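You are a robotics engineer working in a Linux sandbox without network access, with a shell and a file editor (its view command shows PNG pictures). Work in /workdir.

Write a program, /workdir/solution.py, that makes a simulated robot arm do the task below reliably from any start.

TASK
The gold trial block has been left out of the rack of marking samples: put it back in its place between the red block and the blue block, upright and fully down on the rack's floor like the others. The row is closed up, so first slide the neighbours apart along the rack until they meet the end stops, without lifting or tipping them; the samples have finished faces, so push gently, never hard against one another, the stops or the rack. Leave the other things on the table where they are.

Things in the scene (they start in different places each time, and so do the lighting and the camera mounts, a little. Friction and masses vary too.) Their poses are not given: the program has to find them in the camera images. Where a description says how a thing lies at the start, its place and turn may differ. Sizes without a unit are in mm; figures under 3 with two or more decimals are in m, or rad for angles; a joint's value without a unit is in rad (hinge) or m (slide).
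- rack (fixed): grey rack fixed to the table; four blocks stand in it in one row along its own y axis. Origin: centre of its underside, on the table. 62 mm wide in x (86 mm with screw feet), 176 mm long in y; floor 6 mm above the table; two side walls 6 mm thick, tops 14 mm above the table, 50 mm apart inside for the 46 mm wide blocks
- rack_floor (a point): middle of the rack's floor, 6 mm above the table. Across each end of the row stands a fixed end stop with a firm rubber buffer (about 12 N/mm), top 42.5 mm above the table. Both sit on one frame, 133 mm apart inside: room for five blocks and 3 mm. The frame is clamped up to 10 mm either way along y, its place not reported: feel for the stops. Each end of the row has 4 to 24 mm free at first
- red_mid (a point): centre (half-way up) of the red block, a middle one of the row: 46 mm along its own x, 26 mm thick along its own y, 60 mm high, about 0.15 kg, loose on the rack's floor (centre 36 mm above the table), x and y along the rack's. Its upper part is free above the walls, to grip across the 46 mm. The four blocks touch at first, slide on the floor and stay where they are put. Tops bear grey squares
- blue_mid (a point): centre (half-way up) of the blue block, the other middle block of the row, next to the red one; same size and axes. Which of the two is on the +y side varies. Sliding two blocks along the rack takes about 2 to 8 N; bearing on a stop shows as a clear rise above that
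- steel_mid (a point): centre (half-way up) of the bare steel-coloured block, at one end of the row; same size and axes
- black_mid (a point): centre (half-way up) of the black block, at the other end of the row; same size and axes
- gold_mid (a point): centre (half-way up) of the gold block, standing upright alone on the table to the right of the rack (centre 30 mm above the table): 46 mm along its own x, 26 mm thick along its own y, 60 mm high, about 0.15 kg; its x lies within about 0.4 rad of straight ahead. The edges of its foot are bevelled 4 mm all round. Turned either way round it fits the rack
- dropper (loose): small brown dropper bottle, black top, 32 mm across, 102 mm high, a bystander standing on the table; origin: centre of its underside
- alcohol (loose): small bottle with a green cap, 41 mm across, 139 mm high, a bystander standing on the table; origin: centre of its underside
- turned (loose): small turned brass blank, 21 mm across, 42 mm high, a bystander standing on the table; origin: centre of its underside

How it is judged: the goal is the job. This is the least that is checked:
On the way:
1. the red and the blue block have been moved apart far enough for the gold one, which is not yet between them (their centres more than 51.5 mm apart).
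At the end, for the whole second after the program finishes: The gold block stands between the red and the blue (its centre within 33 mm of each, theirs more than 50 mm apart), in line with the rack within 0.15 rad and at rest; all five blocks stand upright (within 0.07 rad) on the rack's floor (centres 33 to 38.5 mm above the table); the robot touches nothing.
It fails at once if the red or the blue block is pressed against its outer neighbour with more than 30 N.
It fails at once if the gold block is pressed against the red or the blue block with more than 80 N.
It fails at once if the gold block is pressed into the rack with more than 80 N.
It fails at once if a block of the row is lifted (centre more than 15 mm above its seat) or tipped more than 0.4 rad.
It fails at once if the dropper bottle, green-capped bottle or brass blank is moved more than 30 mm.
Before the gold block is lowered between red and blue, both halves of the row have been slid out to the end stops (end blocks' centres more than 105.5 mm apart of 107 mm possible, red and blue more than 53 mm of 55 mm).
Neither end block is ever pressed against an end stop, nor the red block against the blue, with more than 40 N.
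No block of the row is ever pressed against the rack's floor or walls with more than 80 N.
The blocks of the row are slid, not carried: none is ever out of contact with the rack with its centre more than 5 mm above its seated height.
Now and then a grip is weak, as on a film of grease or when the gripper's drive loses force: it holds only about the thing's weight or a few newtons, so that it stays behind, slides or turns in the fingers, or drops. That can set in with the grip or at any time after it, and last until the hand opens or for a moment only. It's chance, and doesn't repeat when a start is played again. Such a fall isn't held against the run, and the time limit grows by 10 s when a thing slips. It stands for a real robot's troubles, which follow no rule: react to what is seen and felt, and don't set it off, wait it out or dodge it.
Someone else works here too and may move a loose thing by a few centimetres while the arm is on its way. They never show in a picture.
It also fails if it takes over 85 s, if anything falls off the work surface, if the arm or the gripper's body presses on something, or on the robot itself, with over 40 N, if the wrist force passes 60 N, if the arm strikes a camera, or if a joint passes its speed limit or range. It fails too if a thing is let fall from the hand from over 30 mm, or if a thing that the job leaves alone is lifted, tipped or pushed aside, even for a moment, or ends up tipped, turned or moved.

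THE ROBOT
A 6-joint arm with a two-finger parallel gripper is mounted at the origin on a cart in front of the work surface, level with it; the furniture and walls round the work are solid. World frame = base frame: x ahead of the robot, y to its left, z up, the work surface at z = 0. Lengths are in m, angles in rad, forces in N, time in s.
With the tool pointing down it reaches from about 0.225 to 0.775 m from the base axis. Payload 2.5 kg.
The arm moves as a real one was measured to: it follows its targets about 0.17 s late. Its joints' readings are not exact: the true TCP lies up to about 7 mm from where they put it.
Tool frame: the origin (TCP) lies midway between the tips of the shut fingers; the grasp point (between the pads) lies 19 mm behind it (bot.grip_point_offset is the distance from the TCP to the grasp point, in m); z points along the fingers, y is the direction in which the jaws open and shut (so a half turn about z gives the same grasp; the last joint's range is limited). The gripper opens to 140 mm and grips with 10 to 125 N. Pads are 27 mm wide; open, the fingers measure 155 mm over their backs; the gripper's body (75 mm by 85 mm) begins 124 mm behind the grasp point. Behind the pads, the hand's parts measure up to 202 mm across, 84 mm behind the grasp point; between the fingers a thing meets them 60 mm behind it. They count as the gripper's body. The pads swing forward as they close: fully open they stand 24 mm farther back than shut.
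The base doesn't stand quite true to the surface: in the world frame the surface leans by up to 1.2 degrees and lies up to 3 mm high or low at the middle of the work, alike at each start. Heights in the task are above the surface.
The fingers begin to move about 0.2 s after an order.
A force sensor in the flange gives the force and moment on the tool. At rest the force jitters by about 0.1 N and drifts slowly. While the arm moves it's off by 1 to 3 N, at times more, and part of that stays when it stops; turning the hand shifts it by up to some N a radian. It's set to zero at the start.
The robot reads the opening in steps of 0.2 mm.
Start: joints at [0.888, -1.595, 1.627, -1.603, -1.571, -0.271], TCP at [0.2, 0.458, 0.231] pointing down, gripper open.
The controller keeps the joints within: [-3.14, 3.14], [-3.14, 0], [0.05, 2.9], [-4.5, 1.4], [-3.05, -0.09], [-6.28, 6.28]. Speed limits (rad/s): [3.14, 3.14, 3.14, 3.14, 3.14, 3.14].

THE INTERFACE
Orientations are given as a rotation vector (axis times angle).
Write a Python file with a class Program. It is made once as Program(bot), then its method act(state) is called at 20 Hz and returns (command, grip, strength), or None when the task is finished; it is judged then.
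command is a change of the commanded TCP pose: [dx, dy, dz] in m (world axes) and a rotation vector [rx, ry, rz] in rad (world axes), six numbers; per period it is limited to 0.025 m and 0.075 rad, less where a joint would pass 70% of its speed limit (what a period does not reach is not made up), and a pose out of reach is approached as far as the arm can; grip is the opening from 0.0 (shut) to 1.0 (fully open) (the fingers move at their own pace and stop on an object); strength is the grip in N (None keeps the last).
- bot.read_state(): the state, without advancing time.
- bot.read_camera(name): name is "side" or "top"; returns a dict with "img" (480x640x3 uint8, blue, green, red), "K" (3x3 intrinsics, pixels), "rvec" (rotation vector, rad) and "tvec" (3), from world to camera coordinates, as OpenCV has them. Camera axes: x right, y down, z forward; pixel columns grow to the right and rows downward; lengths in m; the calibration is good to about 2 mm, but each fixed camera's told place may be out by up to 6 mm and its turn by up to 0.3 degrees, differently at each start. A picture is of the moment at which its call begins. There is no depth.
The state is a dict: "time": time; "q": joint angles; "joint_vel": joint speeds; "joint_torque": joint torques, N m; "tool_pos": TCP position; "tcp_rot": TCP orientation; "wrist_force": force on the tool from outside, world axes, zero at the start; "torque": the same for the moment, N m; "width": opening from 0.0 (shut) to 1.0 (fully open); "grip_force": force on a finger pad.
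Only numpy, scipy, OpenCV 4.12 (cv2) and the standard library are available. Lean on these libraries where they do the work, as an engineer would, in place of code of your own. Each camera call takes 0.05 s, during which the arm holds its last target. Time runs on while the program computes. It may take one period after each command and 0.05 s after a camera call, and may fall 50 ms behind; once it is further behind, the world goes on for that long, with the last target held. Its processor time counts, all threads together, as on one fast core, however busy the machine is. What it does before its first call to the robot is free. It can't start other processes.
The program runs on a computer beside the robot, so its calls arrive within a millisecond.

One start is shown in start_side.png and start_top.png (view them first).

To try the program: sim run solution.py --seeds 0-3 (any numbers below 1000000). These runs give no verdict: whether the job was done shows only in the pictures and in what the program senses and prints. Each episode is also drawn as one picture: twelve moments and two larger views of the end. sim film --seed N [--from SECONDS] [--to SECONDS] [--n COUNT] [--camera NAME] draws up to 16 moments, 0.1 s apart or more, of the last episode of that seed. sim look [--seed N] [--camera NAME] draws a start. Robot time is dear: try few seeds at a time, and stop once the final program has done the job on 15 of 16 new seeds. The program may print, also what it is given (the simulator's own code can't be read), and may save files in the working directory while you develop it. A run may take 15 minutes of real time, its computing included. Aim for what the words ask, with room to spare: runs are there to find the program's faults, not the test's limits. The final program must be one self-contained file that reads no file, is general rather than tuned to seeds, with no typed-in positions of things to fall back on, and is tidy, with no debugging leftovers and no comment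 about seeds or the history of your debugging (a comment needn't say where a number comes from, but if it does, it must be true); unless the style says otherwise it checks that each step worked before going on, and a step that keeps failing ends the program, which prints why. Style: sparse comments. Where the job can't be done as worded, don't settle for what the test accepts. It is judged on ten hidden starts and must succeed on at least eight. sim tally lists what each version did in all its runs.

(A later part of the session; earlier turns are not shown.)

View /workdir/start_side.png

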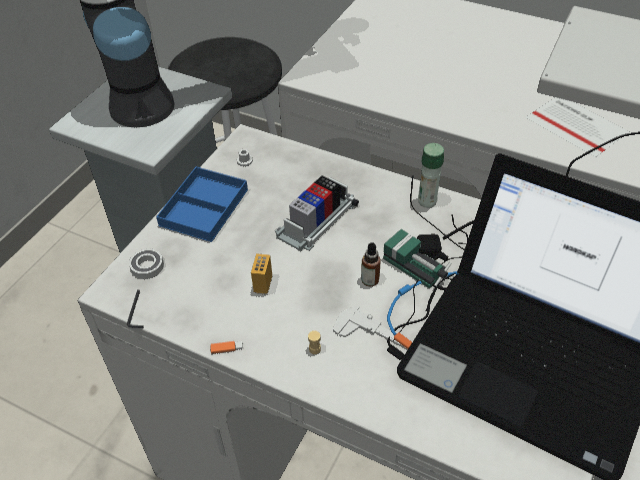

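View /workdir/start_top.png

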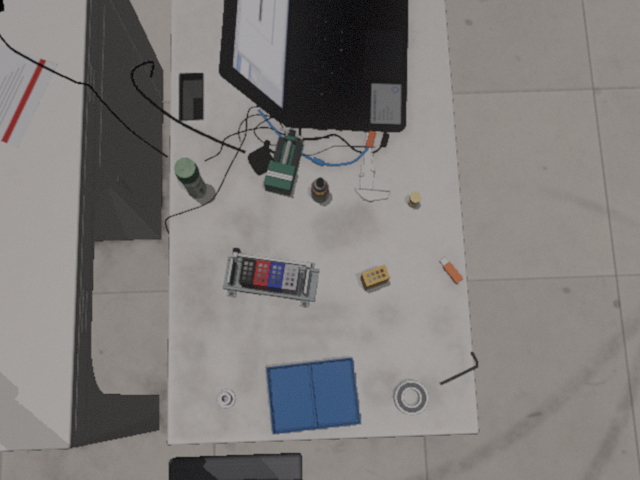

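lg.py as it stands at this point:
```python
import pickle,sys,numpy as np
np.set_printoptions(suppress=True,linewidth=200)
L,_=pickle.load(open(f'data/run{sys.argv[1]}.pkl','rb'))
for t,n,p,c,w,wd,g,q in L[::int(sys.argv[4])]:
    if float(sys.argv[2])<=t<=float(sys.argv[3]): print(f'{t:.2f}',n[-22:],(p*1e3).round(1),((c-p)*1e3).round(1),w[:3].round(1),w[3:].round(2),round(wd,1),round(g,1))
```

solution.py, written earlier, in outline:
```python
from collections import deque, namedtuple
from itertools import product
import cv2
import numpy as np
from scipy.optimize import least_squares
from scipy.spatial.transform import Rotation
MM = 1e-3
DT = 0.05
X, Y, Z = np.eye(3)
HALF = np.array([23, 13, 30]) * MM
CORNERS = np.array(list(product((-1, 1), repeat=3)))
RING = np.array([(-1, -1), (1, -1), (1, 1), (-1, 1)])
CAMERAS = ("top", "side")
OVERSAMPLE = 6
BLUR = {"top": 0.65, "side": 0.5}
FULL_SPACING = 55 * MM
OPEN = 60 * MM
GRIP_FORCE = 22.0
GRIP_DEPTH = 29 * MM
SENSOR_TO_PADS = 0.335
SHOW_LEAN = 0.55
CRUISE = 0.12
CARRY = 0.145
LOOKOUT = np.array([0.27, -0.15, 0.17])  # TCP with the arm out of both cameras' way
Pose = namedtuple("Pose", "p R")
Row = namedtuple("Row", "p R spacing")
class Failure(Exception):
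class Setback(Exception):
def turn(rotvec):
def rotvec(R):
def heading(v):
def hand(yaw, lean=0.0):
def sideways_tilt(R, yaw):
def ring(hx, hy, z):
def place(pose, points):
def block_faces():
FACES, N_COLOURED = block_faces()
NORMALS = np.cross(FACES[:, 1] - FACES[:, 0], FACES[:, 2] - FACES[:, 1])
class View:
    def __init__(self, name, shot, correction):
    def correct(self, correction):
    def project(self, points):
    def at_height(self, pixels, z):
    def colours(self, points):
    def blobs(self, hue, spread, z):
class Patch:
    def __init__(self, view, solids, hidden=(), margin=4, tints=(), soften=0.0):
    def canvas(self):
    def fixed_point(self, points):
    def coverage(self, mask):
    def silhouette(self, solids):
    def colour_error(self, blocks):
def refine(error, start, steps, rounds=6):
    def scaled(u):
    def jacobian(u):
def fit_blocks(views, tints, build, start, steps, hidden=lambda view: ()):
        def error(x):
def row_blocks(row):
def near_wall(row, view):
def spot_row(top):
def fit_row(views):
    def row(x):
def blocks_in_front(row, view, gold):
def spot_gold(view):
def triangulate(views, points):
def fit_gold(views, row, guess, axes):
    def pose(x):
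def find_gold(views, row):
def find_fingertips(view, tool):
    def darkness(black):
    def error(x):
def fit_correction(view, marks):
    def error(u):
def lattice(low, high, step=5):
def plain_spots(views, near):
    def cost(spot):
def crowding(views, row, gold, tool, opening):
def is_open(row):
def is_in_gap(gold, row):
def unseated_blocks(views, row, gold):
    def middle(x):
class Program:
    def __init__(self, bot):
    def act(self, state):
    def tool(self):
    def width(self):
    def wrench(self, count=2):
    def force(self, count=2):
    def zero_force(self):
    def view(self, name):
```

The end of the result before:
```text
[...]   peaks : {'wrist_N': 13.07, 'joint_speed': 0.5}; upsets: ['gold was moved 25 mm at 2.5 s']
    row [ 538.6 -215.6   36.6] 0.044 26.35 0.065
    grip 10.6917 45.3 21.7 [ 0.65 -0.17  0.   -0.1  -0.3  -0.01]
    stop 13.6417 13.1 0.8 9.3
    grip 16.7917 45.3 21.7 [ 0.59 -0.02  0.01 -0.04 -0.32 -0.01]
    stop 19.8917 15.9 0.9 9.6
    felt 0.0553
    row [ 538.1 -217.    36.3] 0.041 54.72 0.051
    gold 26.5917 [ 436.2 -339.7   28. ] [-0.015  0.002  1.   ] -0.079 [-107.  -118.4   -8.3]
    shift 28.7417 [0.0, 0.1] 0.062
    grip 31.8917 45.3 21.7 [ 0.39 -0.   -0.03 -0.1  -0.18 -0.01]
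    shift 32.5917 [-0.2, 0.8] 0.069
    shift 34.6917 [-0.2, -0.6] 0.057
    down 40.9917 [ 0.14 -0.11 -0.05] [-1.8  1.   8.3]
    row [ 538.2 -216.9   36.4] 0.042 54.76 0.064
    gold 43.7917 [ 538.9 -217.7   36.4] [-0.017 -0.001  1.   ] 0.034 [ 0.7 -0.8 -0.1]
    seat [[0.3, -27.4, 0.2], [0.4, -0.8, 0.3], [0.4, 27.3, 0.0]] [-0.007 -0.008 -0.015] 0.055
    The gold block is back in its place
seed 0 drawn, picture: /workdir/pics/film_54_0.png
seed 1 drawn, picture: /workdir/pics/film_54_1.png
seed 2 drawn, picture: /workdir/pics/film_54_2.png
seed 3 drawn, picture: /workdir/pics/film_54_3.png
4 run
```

```bash
cd /workdir; python3 lg.py 1 15.6 22 4; echo; python3 lg.py 2 16.4 22.5 4; echo; python3 lg.py 2 45 48 3; sim film --seed 1 --from 16.5 --to 22.5 --n 6 --camera side;  cp pics/part_*_1.png /tmp/ ; ls -t pics | head -3;python3 - <<'E'
import pickle,cv2,numpy as np,glob,os
from solution import *
r=[]
for k in(0,1):
  L,S=pickle.load(open(f'data/run{k}.pkl','rb'))
  for n,sh,c,st in [x for x in S if x[3]['time']>20 and x[3]['tool_pos'][0]<.3][:4]:
        u,v=View(n,sh,c).project(np.array([.61,-.123,.04])).astype(int);r.append(cv2.resize(sh['img'][v-45:v+45,u-45:u+45],None,fx=5,fy=5,interpolation=2))
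cv2.imwrite('a.png',np.vstack([np.hstack(r[:4]),np.hstack(r[4:])]))
f=max(glob.glob('pics/part*'),key=os.path.getmtime);im=cv2.imread(f);cv2.imwrite('b.png',cv2.resize(im,None,fx=1.6,fy=1.6,interpolation=2))
E
```

View /workdir/a.png

View /workdir/b.png

```text
15.72 alves/grip/set_fingers [ 605.8 -129.4   38.2] [0. 0. 0.] [ 0.1 -0.3 -0. ] [-0.  0. -0.] 53.5 0.0
15.93 _row/slide_halves/grip [ 605.9 -129.3   38.2] [-0.1  0.  -0.1] [ 0.2  0.2 -0. ] [ 0.02 -0.11 -0.01] 47.0 0.2
16.12 _row/slide_halves/grip [ 606.  -129.4   38.5] [-0.2  0.1 -0.1] [-0.9  0.2  2.9] [0.11 0.1  0.  ] 45.5 21.9
16.32 _row/slide_halves/grip [ 606.2 -129.2   38.4] [-0.1 -0.1 -0.1] [ 2.1  0.3 -0.5] [ 0.18 -0.81 -0.02] 45.8 6.2
16.52 e_halves/slide_to_stop [ 606.2 -129.2   38.5] [ 0.2 -0.7 -0.1] [ 0.7  0.3 -0.3] [ 0.19 -0.42  0.  ] 45.8 6.1
16.73 e_halves/slide_to_stop [ 606.5 -129.9   38.4] [ 0.3 -1.4 -0.1] [-0.   0.6  0.1] [ 0.22 -0.21  0.01] 45.8 5.5
16.93 e_halves/slide_to_stop [ 606.8 -131.2   38.4] [ 0.3 -1.5 -0. ] [ 0.   0.5 -0.1] [ 0.21 -0.13  0.01] 45.8 5.4
17.12 e_halves/slide_to_stop [ 607.2 -132.5   38.4] [ 0.3 -1.5  0. ] [-0.1  0.9  0.2] [ 0.22 -0.09  0.02] 45.8 6.1
17.32 e_halves/slide_to_stop [ 607.5 -133.8   38.4] [ 0.3 -1.5  0. ] [-0.2  0.6 -0.3] [ 0.21 -0.06  0.02] 45.8 6.1
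17.52 e_halves/slide_to_stop [ 607.8 -135.2   38.4] [ 0.3 -1.5  0. ] [0.3 0.4 0.2] [ 0.2  -0.05  0.02] 45.8 6.1
17.73 e_halves/slide_to_stop [ 608.1 -136.6   38.4] [ 0.3 -1.5  0. ] [-0.   1.1 -0. ] [ 0.2  -0.05  0.02] 45.8 6.1
17.93 e_halves/slide_to_stop [ 608.4 -138.    38.4] [ 0.3 -1.5  0. ] [-0.1  0.6  0.1] [ 0.18 -0.03  0.01] 45.8 6.1
18.12 e_halves/slide_to_stop [ 608.7 -139.3   38.4] [ 0.3 -1.5  0. ] [0.1 0.4 0.1] [ 0.19 -0.02  0.02] 45.8 6.1
18.32 e_halves/slide_to_stop [ 609.1 -140.7   38.4] [ 0.3 -1.5 -0. ] [-0.1  0.3  0.2] [ 0.19 -0.03  0.01] 45.8 6.1
18.52 e_halves/slide_to_stop [ 609.4 -142.    38.4] [ 0.3 -1.5  0. ] [-0.2  0.6  0.4] [ 0.19 -0.03  0.02] 45.8 6.1
18.73 e_halves/slide_to_stop [ 609.7 -143.4   38.4] [ 0.3 -1.5 -0. ] [-0.   0.3 -0.1] [ 0.18 -0.04  0.  ] 45.8 6.1
18.93 e_halves/slide_to_stop [ 610.  -144.8   38.4] [ 0.3 -1.5  0. ] [0.2 0.4 0.1] [ 0.19 -0.03  0.02] 45.8 6.1
19.12 e_halves/slide_to_stop [ 610.3 -146.1   38.4] [ 0.3 -1.5  0. ] [-0.4 -0.  -0.3] [ 0.18 -0.04  0.03] 45.8 6.2
19.32 e_halves/slide_to_stop [ 610.6 -147.5   38.4] [ 0.3 -1.5 -0. ] [ 0.   0.2 -0.1] [ 0.19 -0.02  0.01] 45.8 6.2
19.52 e_halves/slide_to_stop [ 610.9 -148.9   38.4] [ 0.3 -1.5 -0. ] [ 0.  -0.1 -0.3] [ 0.16 -0.02 -0.01] 45.8 6.2
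19.73 e_halves/slide_to_stop [ 611.2 -150.2   38.4] [ 0.3 -1.5  0. ] [-0.4  0.5 -0.2] [ 0.16 -0.    0.02] 45.8 6.2
19.93 e_halves/slide_to_stop [ 611.6 -151.7   38.5] [ 0.3 -1.4 -0.1] [-0.1  0.4  0.3] [0.17 0.02 0.01] 45.1 27.3
20.12 e_halves/slide_to_stop [ 611.9 -153.    38.5] [ 0.3 -1.5 -0.1] [-0.3  0.5  1. ] [ 0.17 -0.    0.01] 45.1 27.3
20.32 e_halves/slide_to_stop [ 612.3 -154.4   38.5] [ 0.2 -1.4 -0.1] [-0.1  0.6  0.9] [0.16 0.   0.01] 45.1 27.3
20.52 e_halves/slide_to_stop [ 612.6 -155.7   38.5] [ 0.3 -1.5 -0.1] [0.2 0.5 0.9] [ 0.17 -0.    0.01] 45.1 27.3
20.73 e_halves/slide_to_stop [ 612.9 -157.1   38.5] [ 0.3 -1.5 -0.1] [-0.3 -0.   1.1] [0.17 0.   0.02] 45.1 27.3
20.93 es/release/set_fingers [ 613.2 -158.5   38.5] [ 0.2 -1.1 -0.1] [-0.   0.2  1. ] [ 0.17 -0.01  0.01] 45.1 27.3
21.12 es/release/set_fingers [ 613.4 -159.4   38.5] [-0.  -0.2 -0.1] [-0.   0.3  0.9] [0.16 0.01 0.01] 45.1 27.3
21.32 es/release/set_fingers [ 613.4 -159.6   38.4] [ 0. -0.  0.] [ 0.3 -0.2 -0.1] [ 0.    0.01 -0.  ] 50.1 0.0
21.52 w/slide_halves/release [ 613.4 -159.6   38.4] [ 0.  0. -0.] [ 0.3 -0.1 -0. ] [ 0.   -0.01  0.  ] 56.6 0.0
21.73 n_row/survey/rise/move [ 613.3 -159.5   38.7] [ 0.1 -0.  12.5] [-0.  -0.6 -0.3] [-0. -0. -0.] 60.0 0.0
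21.93 n_row/survey/rise/move [ 613.2 -159.5   53.1] [ 0.2 -0.1 36.2] [-0.1 -0.8 -1.6] [-0.   -0.   -0.01] 60.0 0.0

16.57 _row/slide_halves/grip [ 513.8 -118.4   37.2] [-0.1  0.  -0.1] [0.7 0.1 0.7] [-0.02 -0.21  0.01] 47.0 0.3
16.77 _row/slide_halves/grip [ 513.9 -118.5   37.4] [-0.2  0.1 -0. ] [-0.6  0.4  3.2] [0.13 0.15 0.  ] 45.5 21.5
16.98 _row/slide_halves/grip [ 513.8 -118.4   37.4] [-0.1  0.  -0. ] [ 1.6 -0.6 -1.6] [-0.17 -0.6  -0.01] 45.1 23.6
17.18 e_halves/slide_to_stop [ 513.9 -118.4   37.4] [-0.1 -0.7 -0.1] [ 0.5 -0.3 -0.5] [-0.02 -0.27 -0.  ] 45.1 23.7
17.38 e_halves/slide_to_stop [ 513.8 -119.1   37.4] [-0.3 -1.4 -0.1] [-0.2  1.1  0.8] [ 0.32 -0.07 -0.  ] 45.1 23.9
17.57 e_halves/slide_to_stop [ 513.6 -120.3   37.4] [-0.4 -1.5 -0.1] [0.2 1.1 0.5] [ 0.35 -0.07  0.02] 45.1 24.0
17.77 e_halves/slide_to_stop [ 513.3 -121.7   37.4] [-0.4 -1.5 -0.1] [0.2 0.6 0.5] [ 0.29 -0.11  0.01] 45.1 24.0
17.98 e_halves/slide_to_stop [ 513.  -123.1   37.4] [-0.4 -1.5 -0.1] [0.1 0.6 0.8] [ 0.29 -0.11  0.02] 45.1 24.0
18.18 e_halves/slide_to_stop [ 512.8 -124.5   37.4] [-0.4 -1.5 -0. ] [0.5 0.5 0.6] [ 0.27 -0.11  0.02] 45.1 24.0
18.38 e_halves/slide_to_stop [ 512.5 -125.8   37.4] [-0.4 -1.5 -0. ] [0.4 1.  0.4] [ 0.27 -0.1   0.02] 45.1 24.0
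18.57 e_halves/slide_to_stop [ 512.2 -127.2   37.4] [-0.3 -1.5 -0. ] [0.2 1.1 0.1] [ 0.27 -0.1   0.02] 45.1 24.0
18.77 e_halves/slide_to_stop [ 511.9 -128.6   37.4] [-0.4 -1.5 -0. ] [ 0.5  1.4 -0. ] [ 0.33 -0.19  0.02] 45.1 24.0
18.98 e_halves/slide_to_stop [ 511.7 -129.8   37.4] [-0.4 -1.7 -0. ] [0.9 2.3 0. ] [ 0.6  -0.3  -0.01] 45.1 24.0
19.18 e_halves/slide_to_stop [ 511.5 -131.2   37.4] [-0.4 -1.7 -0. ] [0.4 2.2 0.1] [ 0.59 -0.28  0.  ] 45.1 24.0
19.38 e_halves/slide_to_stop [ 511.2 -132.6   37.4] [-0.4 -1.7 -0. ] [ 0.8  2.  -0.2] [ 0.6  -0.23  0.  ] 45.1 24.0
19.57 e_halves/slide_to_stop [ 510.9 -133.9   37.3] [-0.4 -1.7 -0. ] [ 0.4  2.2 -0.1] [ 0.59 -0.22  0.  ] 45.1 24.0
19.77 e_halves/slide_to_stop [ 510.6 -135.3   37.3] [-0.4 -1.7  0. ] [0.7 1.9 0.3] [ 0.59 -0.21  0.01] 45.1 24.0
19.98 e_halves/slide_to_stop [ 510.4 -136.7   37.3] [-0.4 -1.7 -0. ] [0.7 1.7 0.2] [ 0.6  -0.21  0.01] 45.1 24.0
20.18 e_halves/slide_to_stop [ 510.1 -138.1   37.3] [-0.4 -1.7 -0. ] [ 0.4  1.8 -0.2] [ 0.6  -0.19 -0.01] 45.1 24.0
20.38 e_halves/slide_to_stop [ 509.8 -139.4   37.3] [-0.4 -1.7 -0. ] [ 0.6  1.8 -0.4] [ 0.61 -0.18  0.  ] 45.1 24.0
20.57 e_halves/slide_to_stop [ 509.5 -140.8   37.3] [-0.4 -1.7  0. ] [ 0.6  1.9 -0.2] [ 0.6  -0.18 -0.01] 45.1 24.0
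20.77 e_halves/slide_to_stop [ 509.3 -142.2   37.3] [-0.4 -1.7  0. ] [0.3 2.1 0. ] [ 0.61 -0.17 -0.  ] 45.1 24.0
20.98 e_halves/slide_to_stop [ 509.  -143.5   37.3] [-0.4 -1.7  0. ] [0.5 2.  0.2] [ 0.61 -0.17 -0.  ] 45.1 24.0
21.18 e_halves/slide_to_stop [ 508.7 -144.9   37.3] [-0.4 -1.7  0. ] [0.2 2.2 0.4] [ 0.62 -0.15 -0.  ] 45.1 24.0
21.38 e_halves/slide_to_stop [ 508.4 -146.3   37.3] [-0.4 -1.7  0. ] [ 0.4  2.4 -0. ] [ 0.63 -0.15 -0.01] 45.1 23.9
21.57 es/release/set_fingers [ 508.1 -147.7   37.3] [-0.3 -1.3  0. ] [ 0.1  1.9 -0. ] [ 0.64 -0.15 -0.  ] 45.1 23.8
21.77 es/release/set_fingers [ 507.9 -148.6   37.3] [-0.1 -0.4  0. ] [0.3 1.9 0.3] [ 0.62 -0.17 -0.  ] 45.1 23.8
21.98 es/release/set_fingers [ 507.8 -149.    37.3] [ 0. -0. -0.] [ 0.3 -0.4  0.1] [ 0.  0. -0.] 50.1 0.0
22.18 w/slide_halves/release [ 507.9 -149.    37.3] [-0. -0. -0.] [ 0.5 -0.4  0.1] [ 0.    0.01 -0.01] 56.6 0.0
22.38 n_row/survey/rise/move [ 507.8 -149.    37.6] [ 0.1 -0.  12.7] [ 0.4 -0.7 -0.7] [ 0.01 -0.01 -0.  ] 60.0 0.0

45.12 _gap/lower_until_borne [518.7 -95.4  41.6] [ 0.1 -0.  -1.2] [0.7 0.1 0.5] [-0.06 -0.28 -0.  ] 45.1 22.7
45.27 _gap/lower_until_borne [518.8 -95.5  40.8] [ 0.  -0.  -1.1] [-1.9  0.4  6.1] [0.15 0.48 0.01] 45.1 23.2
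45.42 _gap/lower_until_borne [519.2 -95.6  40.6] [-0.5  0.2  0.2] [-3.1  0.9 14.1] [0.37 1.   0.01] 45.1 23.9
45.58 _gap/lower_until_borne [519.1 -95.6  40.8] [-0.6  0.2  0.1] [ 0.8 -0.2  4.1] [-0.07 -0.36 -0.01] 45.1 23.0
45.73 _gap/lower_until_borne [518.7 -95.5  40.9] [-0.2  0.1 -0.7] [ 0.7 -0.5  1.7] [-0.11 -0.31 -0.  ] 45.1 22.9
45.88 _gap/lower_until_borne [518.8 -95.5  40.7] [-0.3  0.2 -0.9] [-2.9  0.5 10.9] [0.29 0.93 0.02] 45.1 23.6
46.02 _gap/lower_until_borne [518.9 -95.6  40.6] [-0.7  0.3  0.2] [-3.2  1.  13.5] [0.34 0.95 0.01] 45.1 23.9
46.17 _gap/lower_until_borne [518.6 -95.5  40.8] [-0.4  0.2 -0.2] [ 0.7 -0.4  2.5] [-0.09 -0.32 -0.01] 45.1 22.9
46.33 _gap/lower_until_borne [518.6 -95.4  40.8] [-0.2  0.1 -1.1] [ 1.9 -0.8  2.3] [-0.2  -0.68 -0.01] 45.1 22.9
46.48 _gap/lower_until_borne [518.7 -95.5  40.6] [-0.3  0.2  0.1] [-3.5  0.8 14.1] [0.38 1.12 0.01] 45.1 23.9
46.62 _gap/lower_until_borne [518.8 -95.5  40.8] [-0.5  0.2  0.1] [0.3 0.1 4. ] [-0.04 -0.29 -0.  ] 45.1 23.1
46.77 _gap/lower_until_borne [518.6 -95.4  40.9] [-0.2  0.1 -0.8] [ 2.6 -0.6  0.2] [-0.31 -0.99 -0.01] 45.1 22.7
46.92 _gap/lower_until_borne [518.7 -95.5  40.7] [-0.2  0.1 -1.1] [-1.5  0.1  9.5] [ 0.13  0.45 -0.  ] 45.1 23.5
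47.08 _gap/lower_until_borne [518.9 -95.6  40.6] [-0.6  0.3  0.2] [-3.4  1.  14.2] [0.38 1.04 0.01] 45.1 24.0
47.23 _gap/lower_until_borne [518.6 -95.4  40.8] [-0.4  0.2 -0.3] [ 0.8 -0.4  2. ] [-0.12 -0.44 -0.01] 45.1 22.9
47.38 _gap/lower_until_borne [518.6 -95.4  40.8] [-0.2  0.1 -1.2] [ 1.6 -0.6  3.5] [-0.2  -0.63 -0.01] 45.1 22.9
47.52 _gap/lower_until_borne [518.7 -95.5  40.6] [-0.4  0.2  0.2] [-3.6  0.9 14.6] [0.36 1.04 0.01] 45.1 24.0
47.67 rt/release/set_fingers [518.8 -95.5  40.8] [-0.6  0.2  0. ] [ 0.7 -0.3  4.2] [-0.1  -0.39 -0.  ] 45.1 23.0
47.88 rt/release/set_fingers [518.6 -95.4  40.9] [-0.4  0.1 -0.1] [ 3.4 -1.  -0.5] [-0.39 -1.23 -0.01] 45.1 22.7
picture: /workdir/pics/part_1_1.png
part_1_1.png
film_54_3.png
film_54_2.png
```

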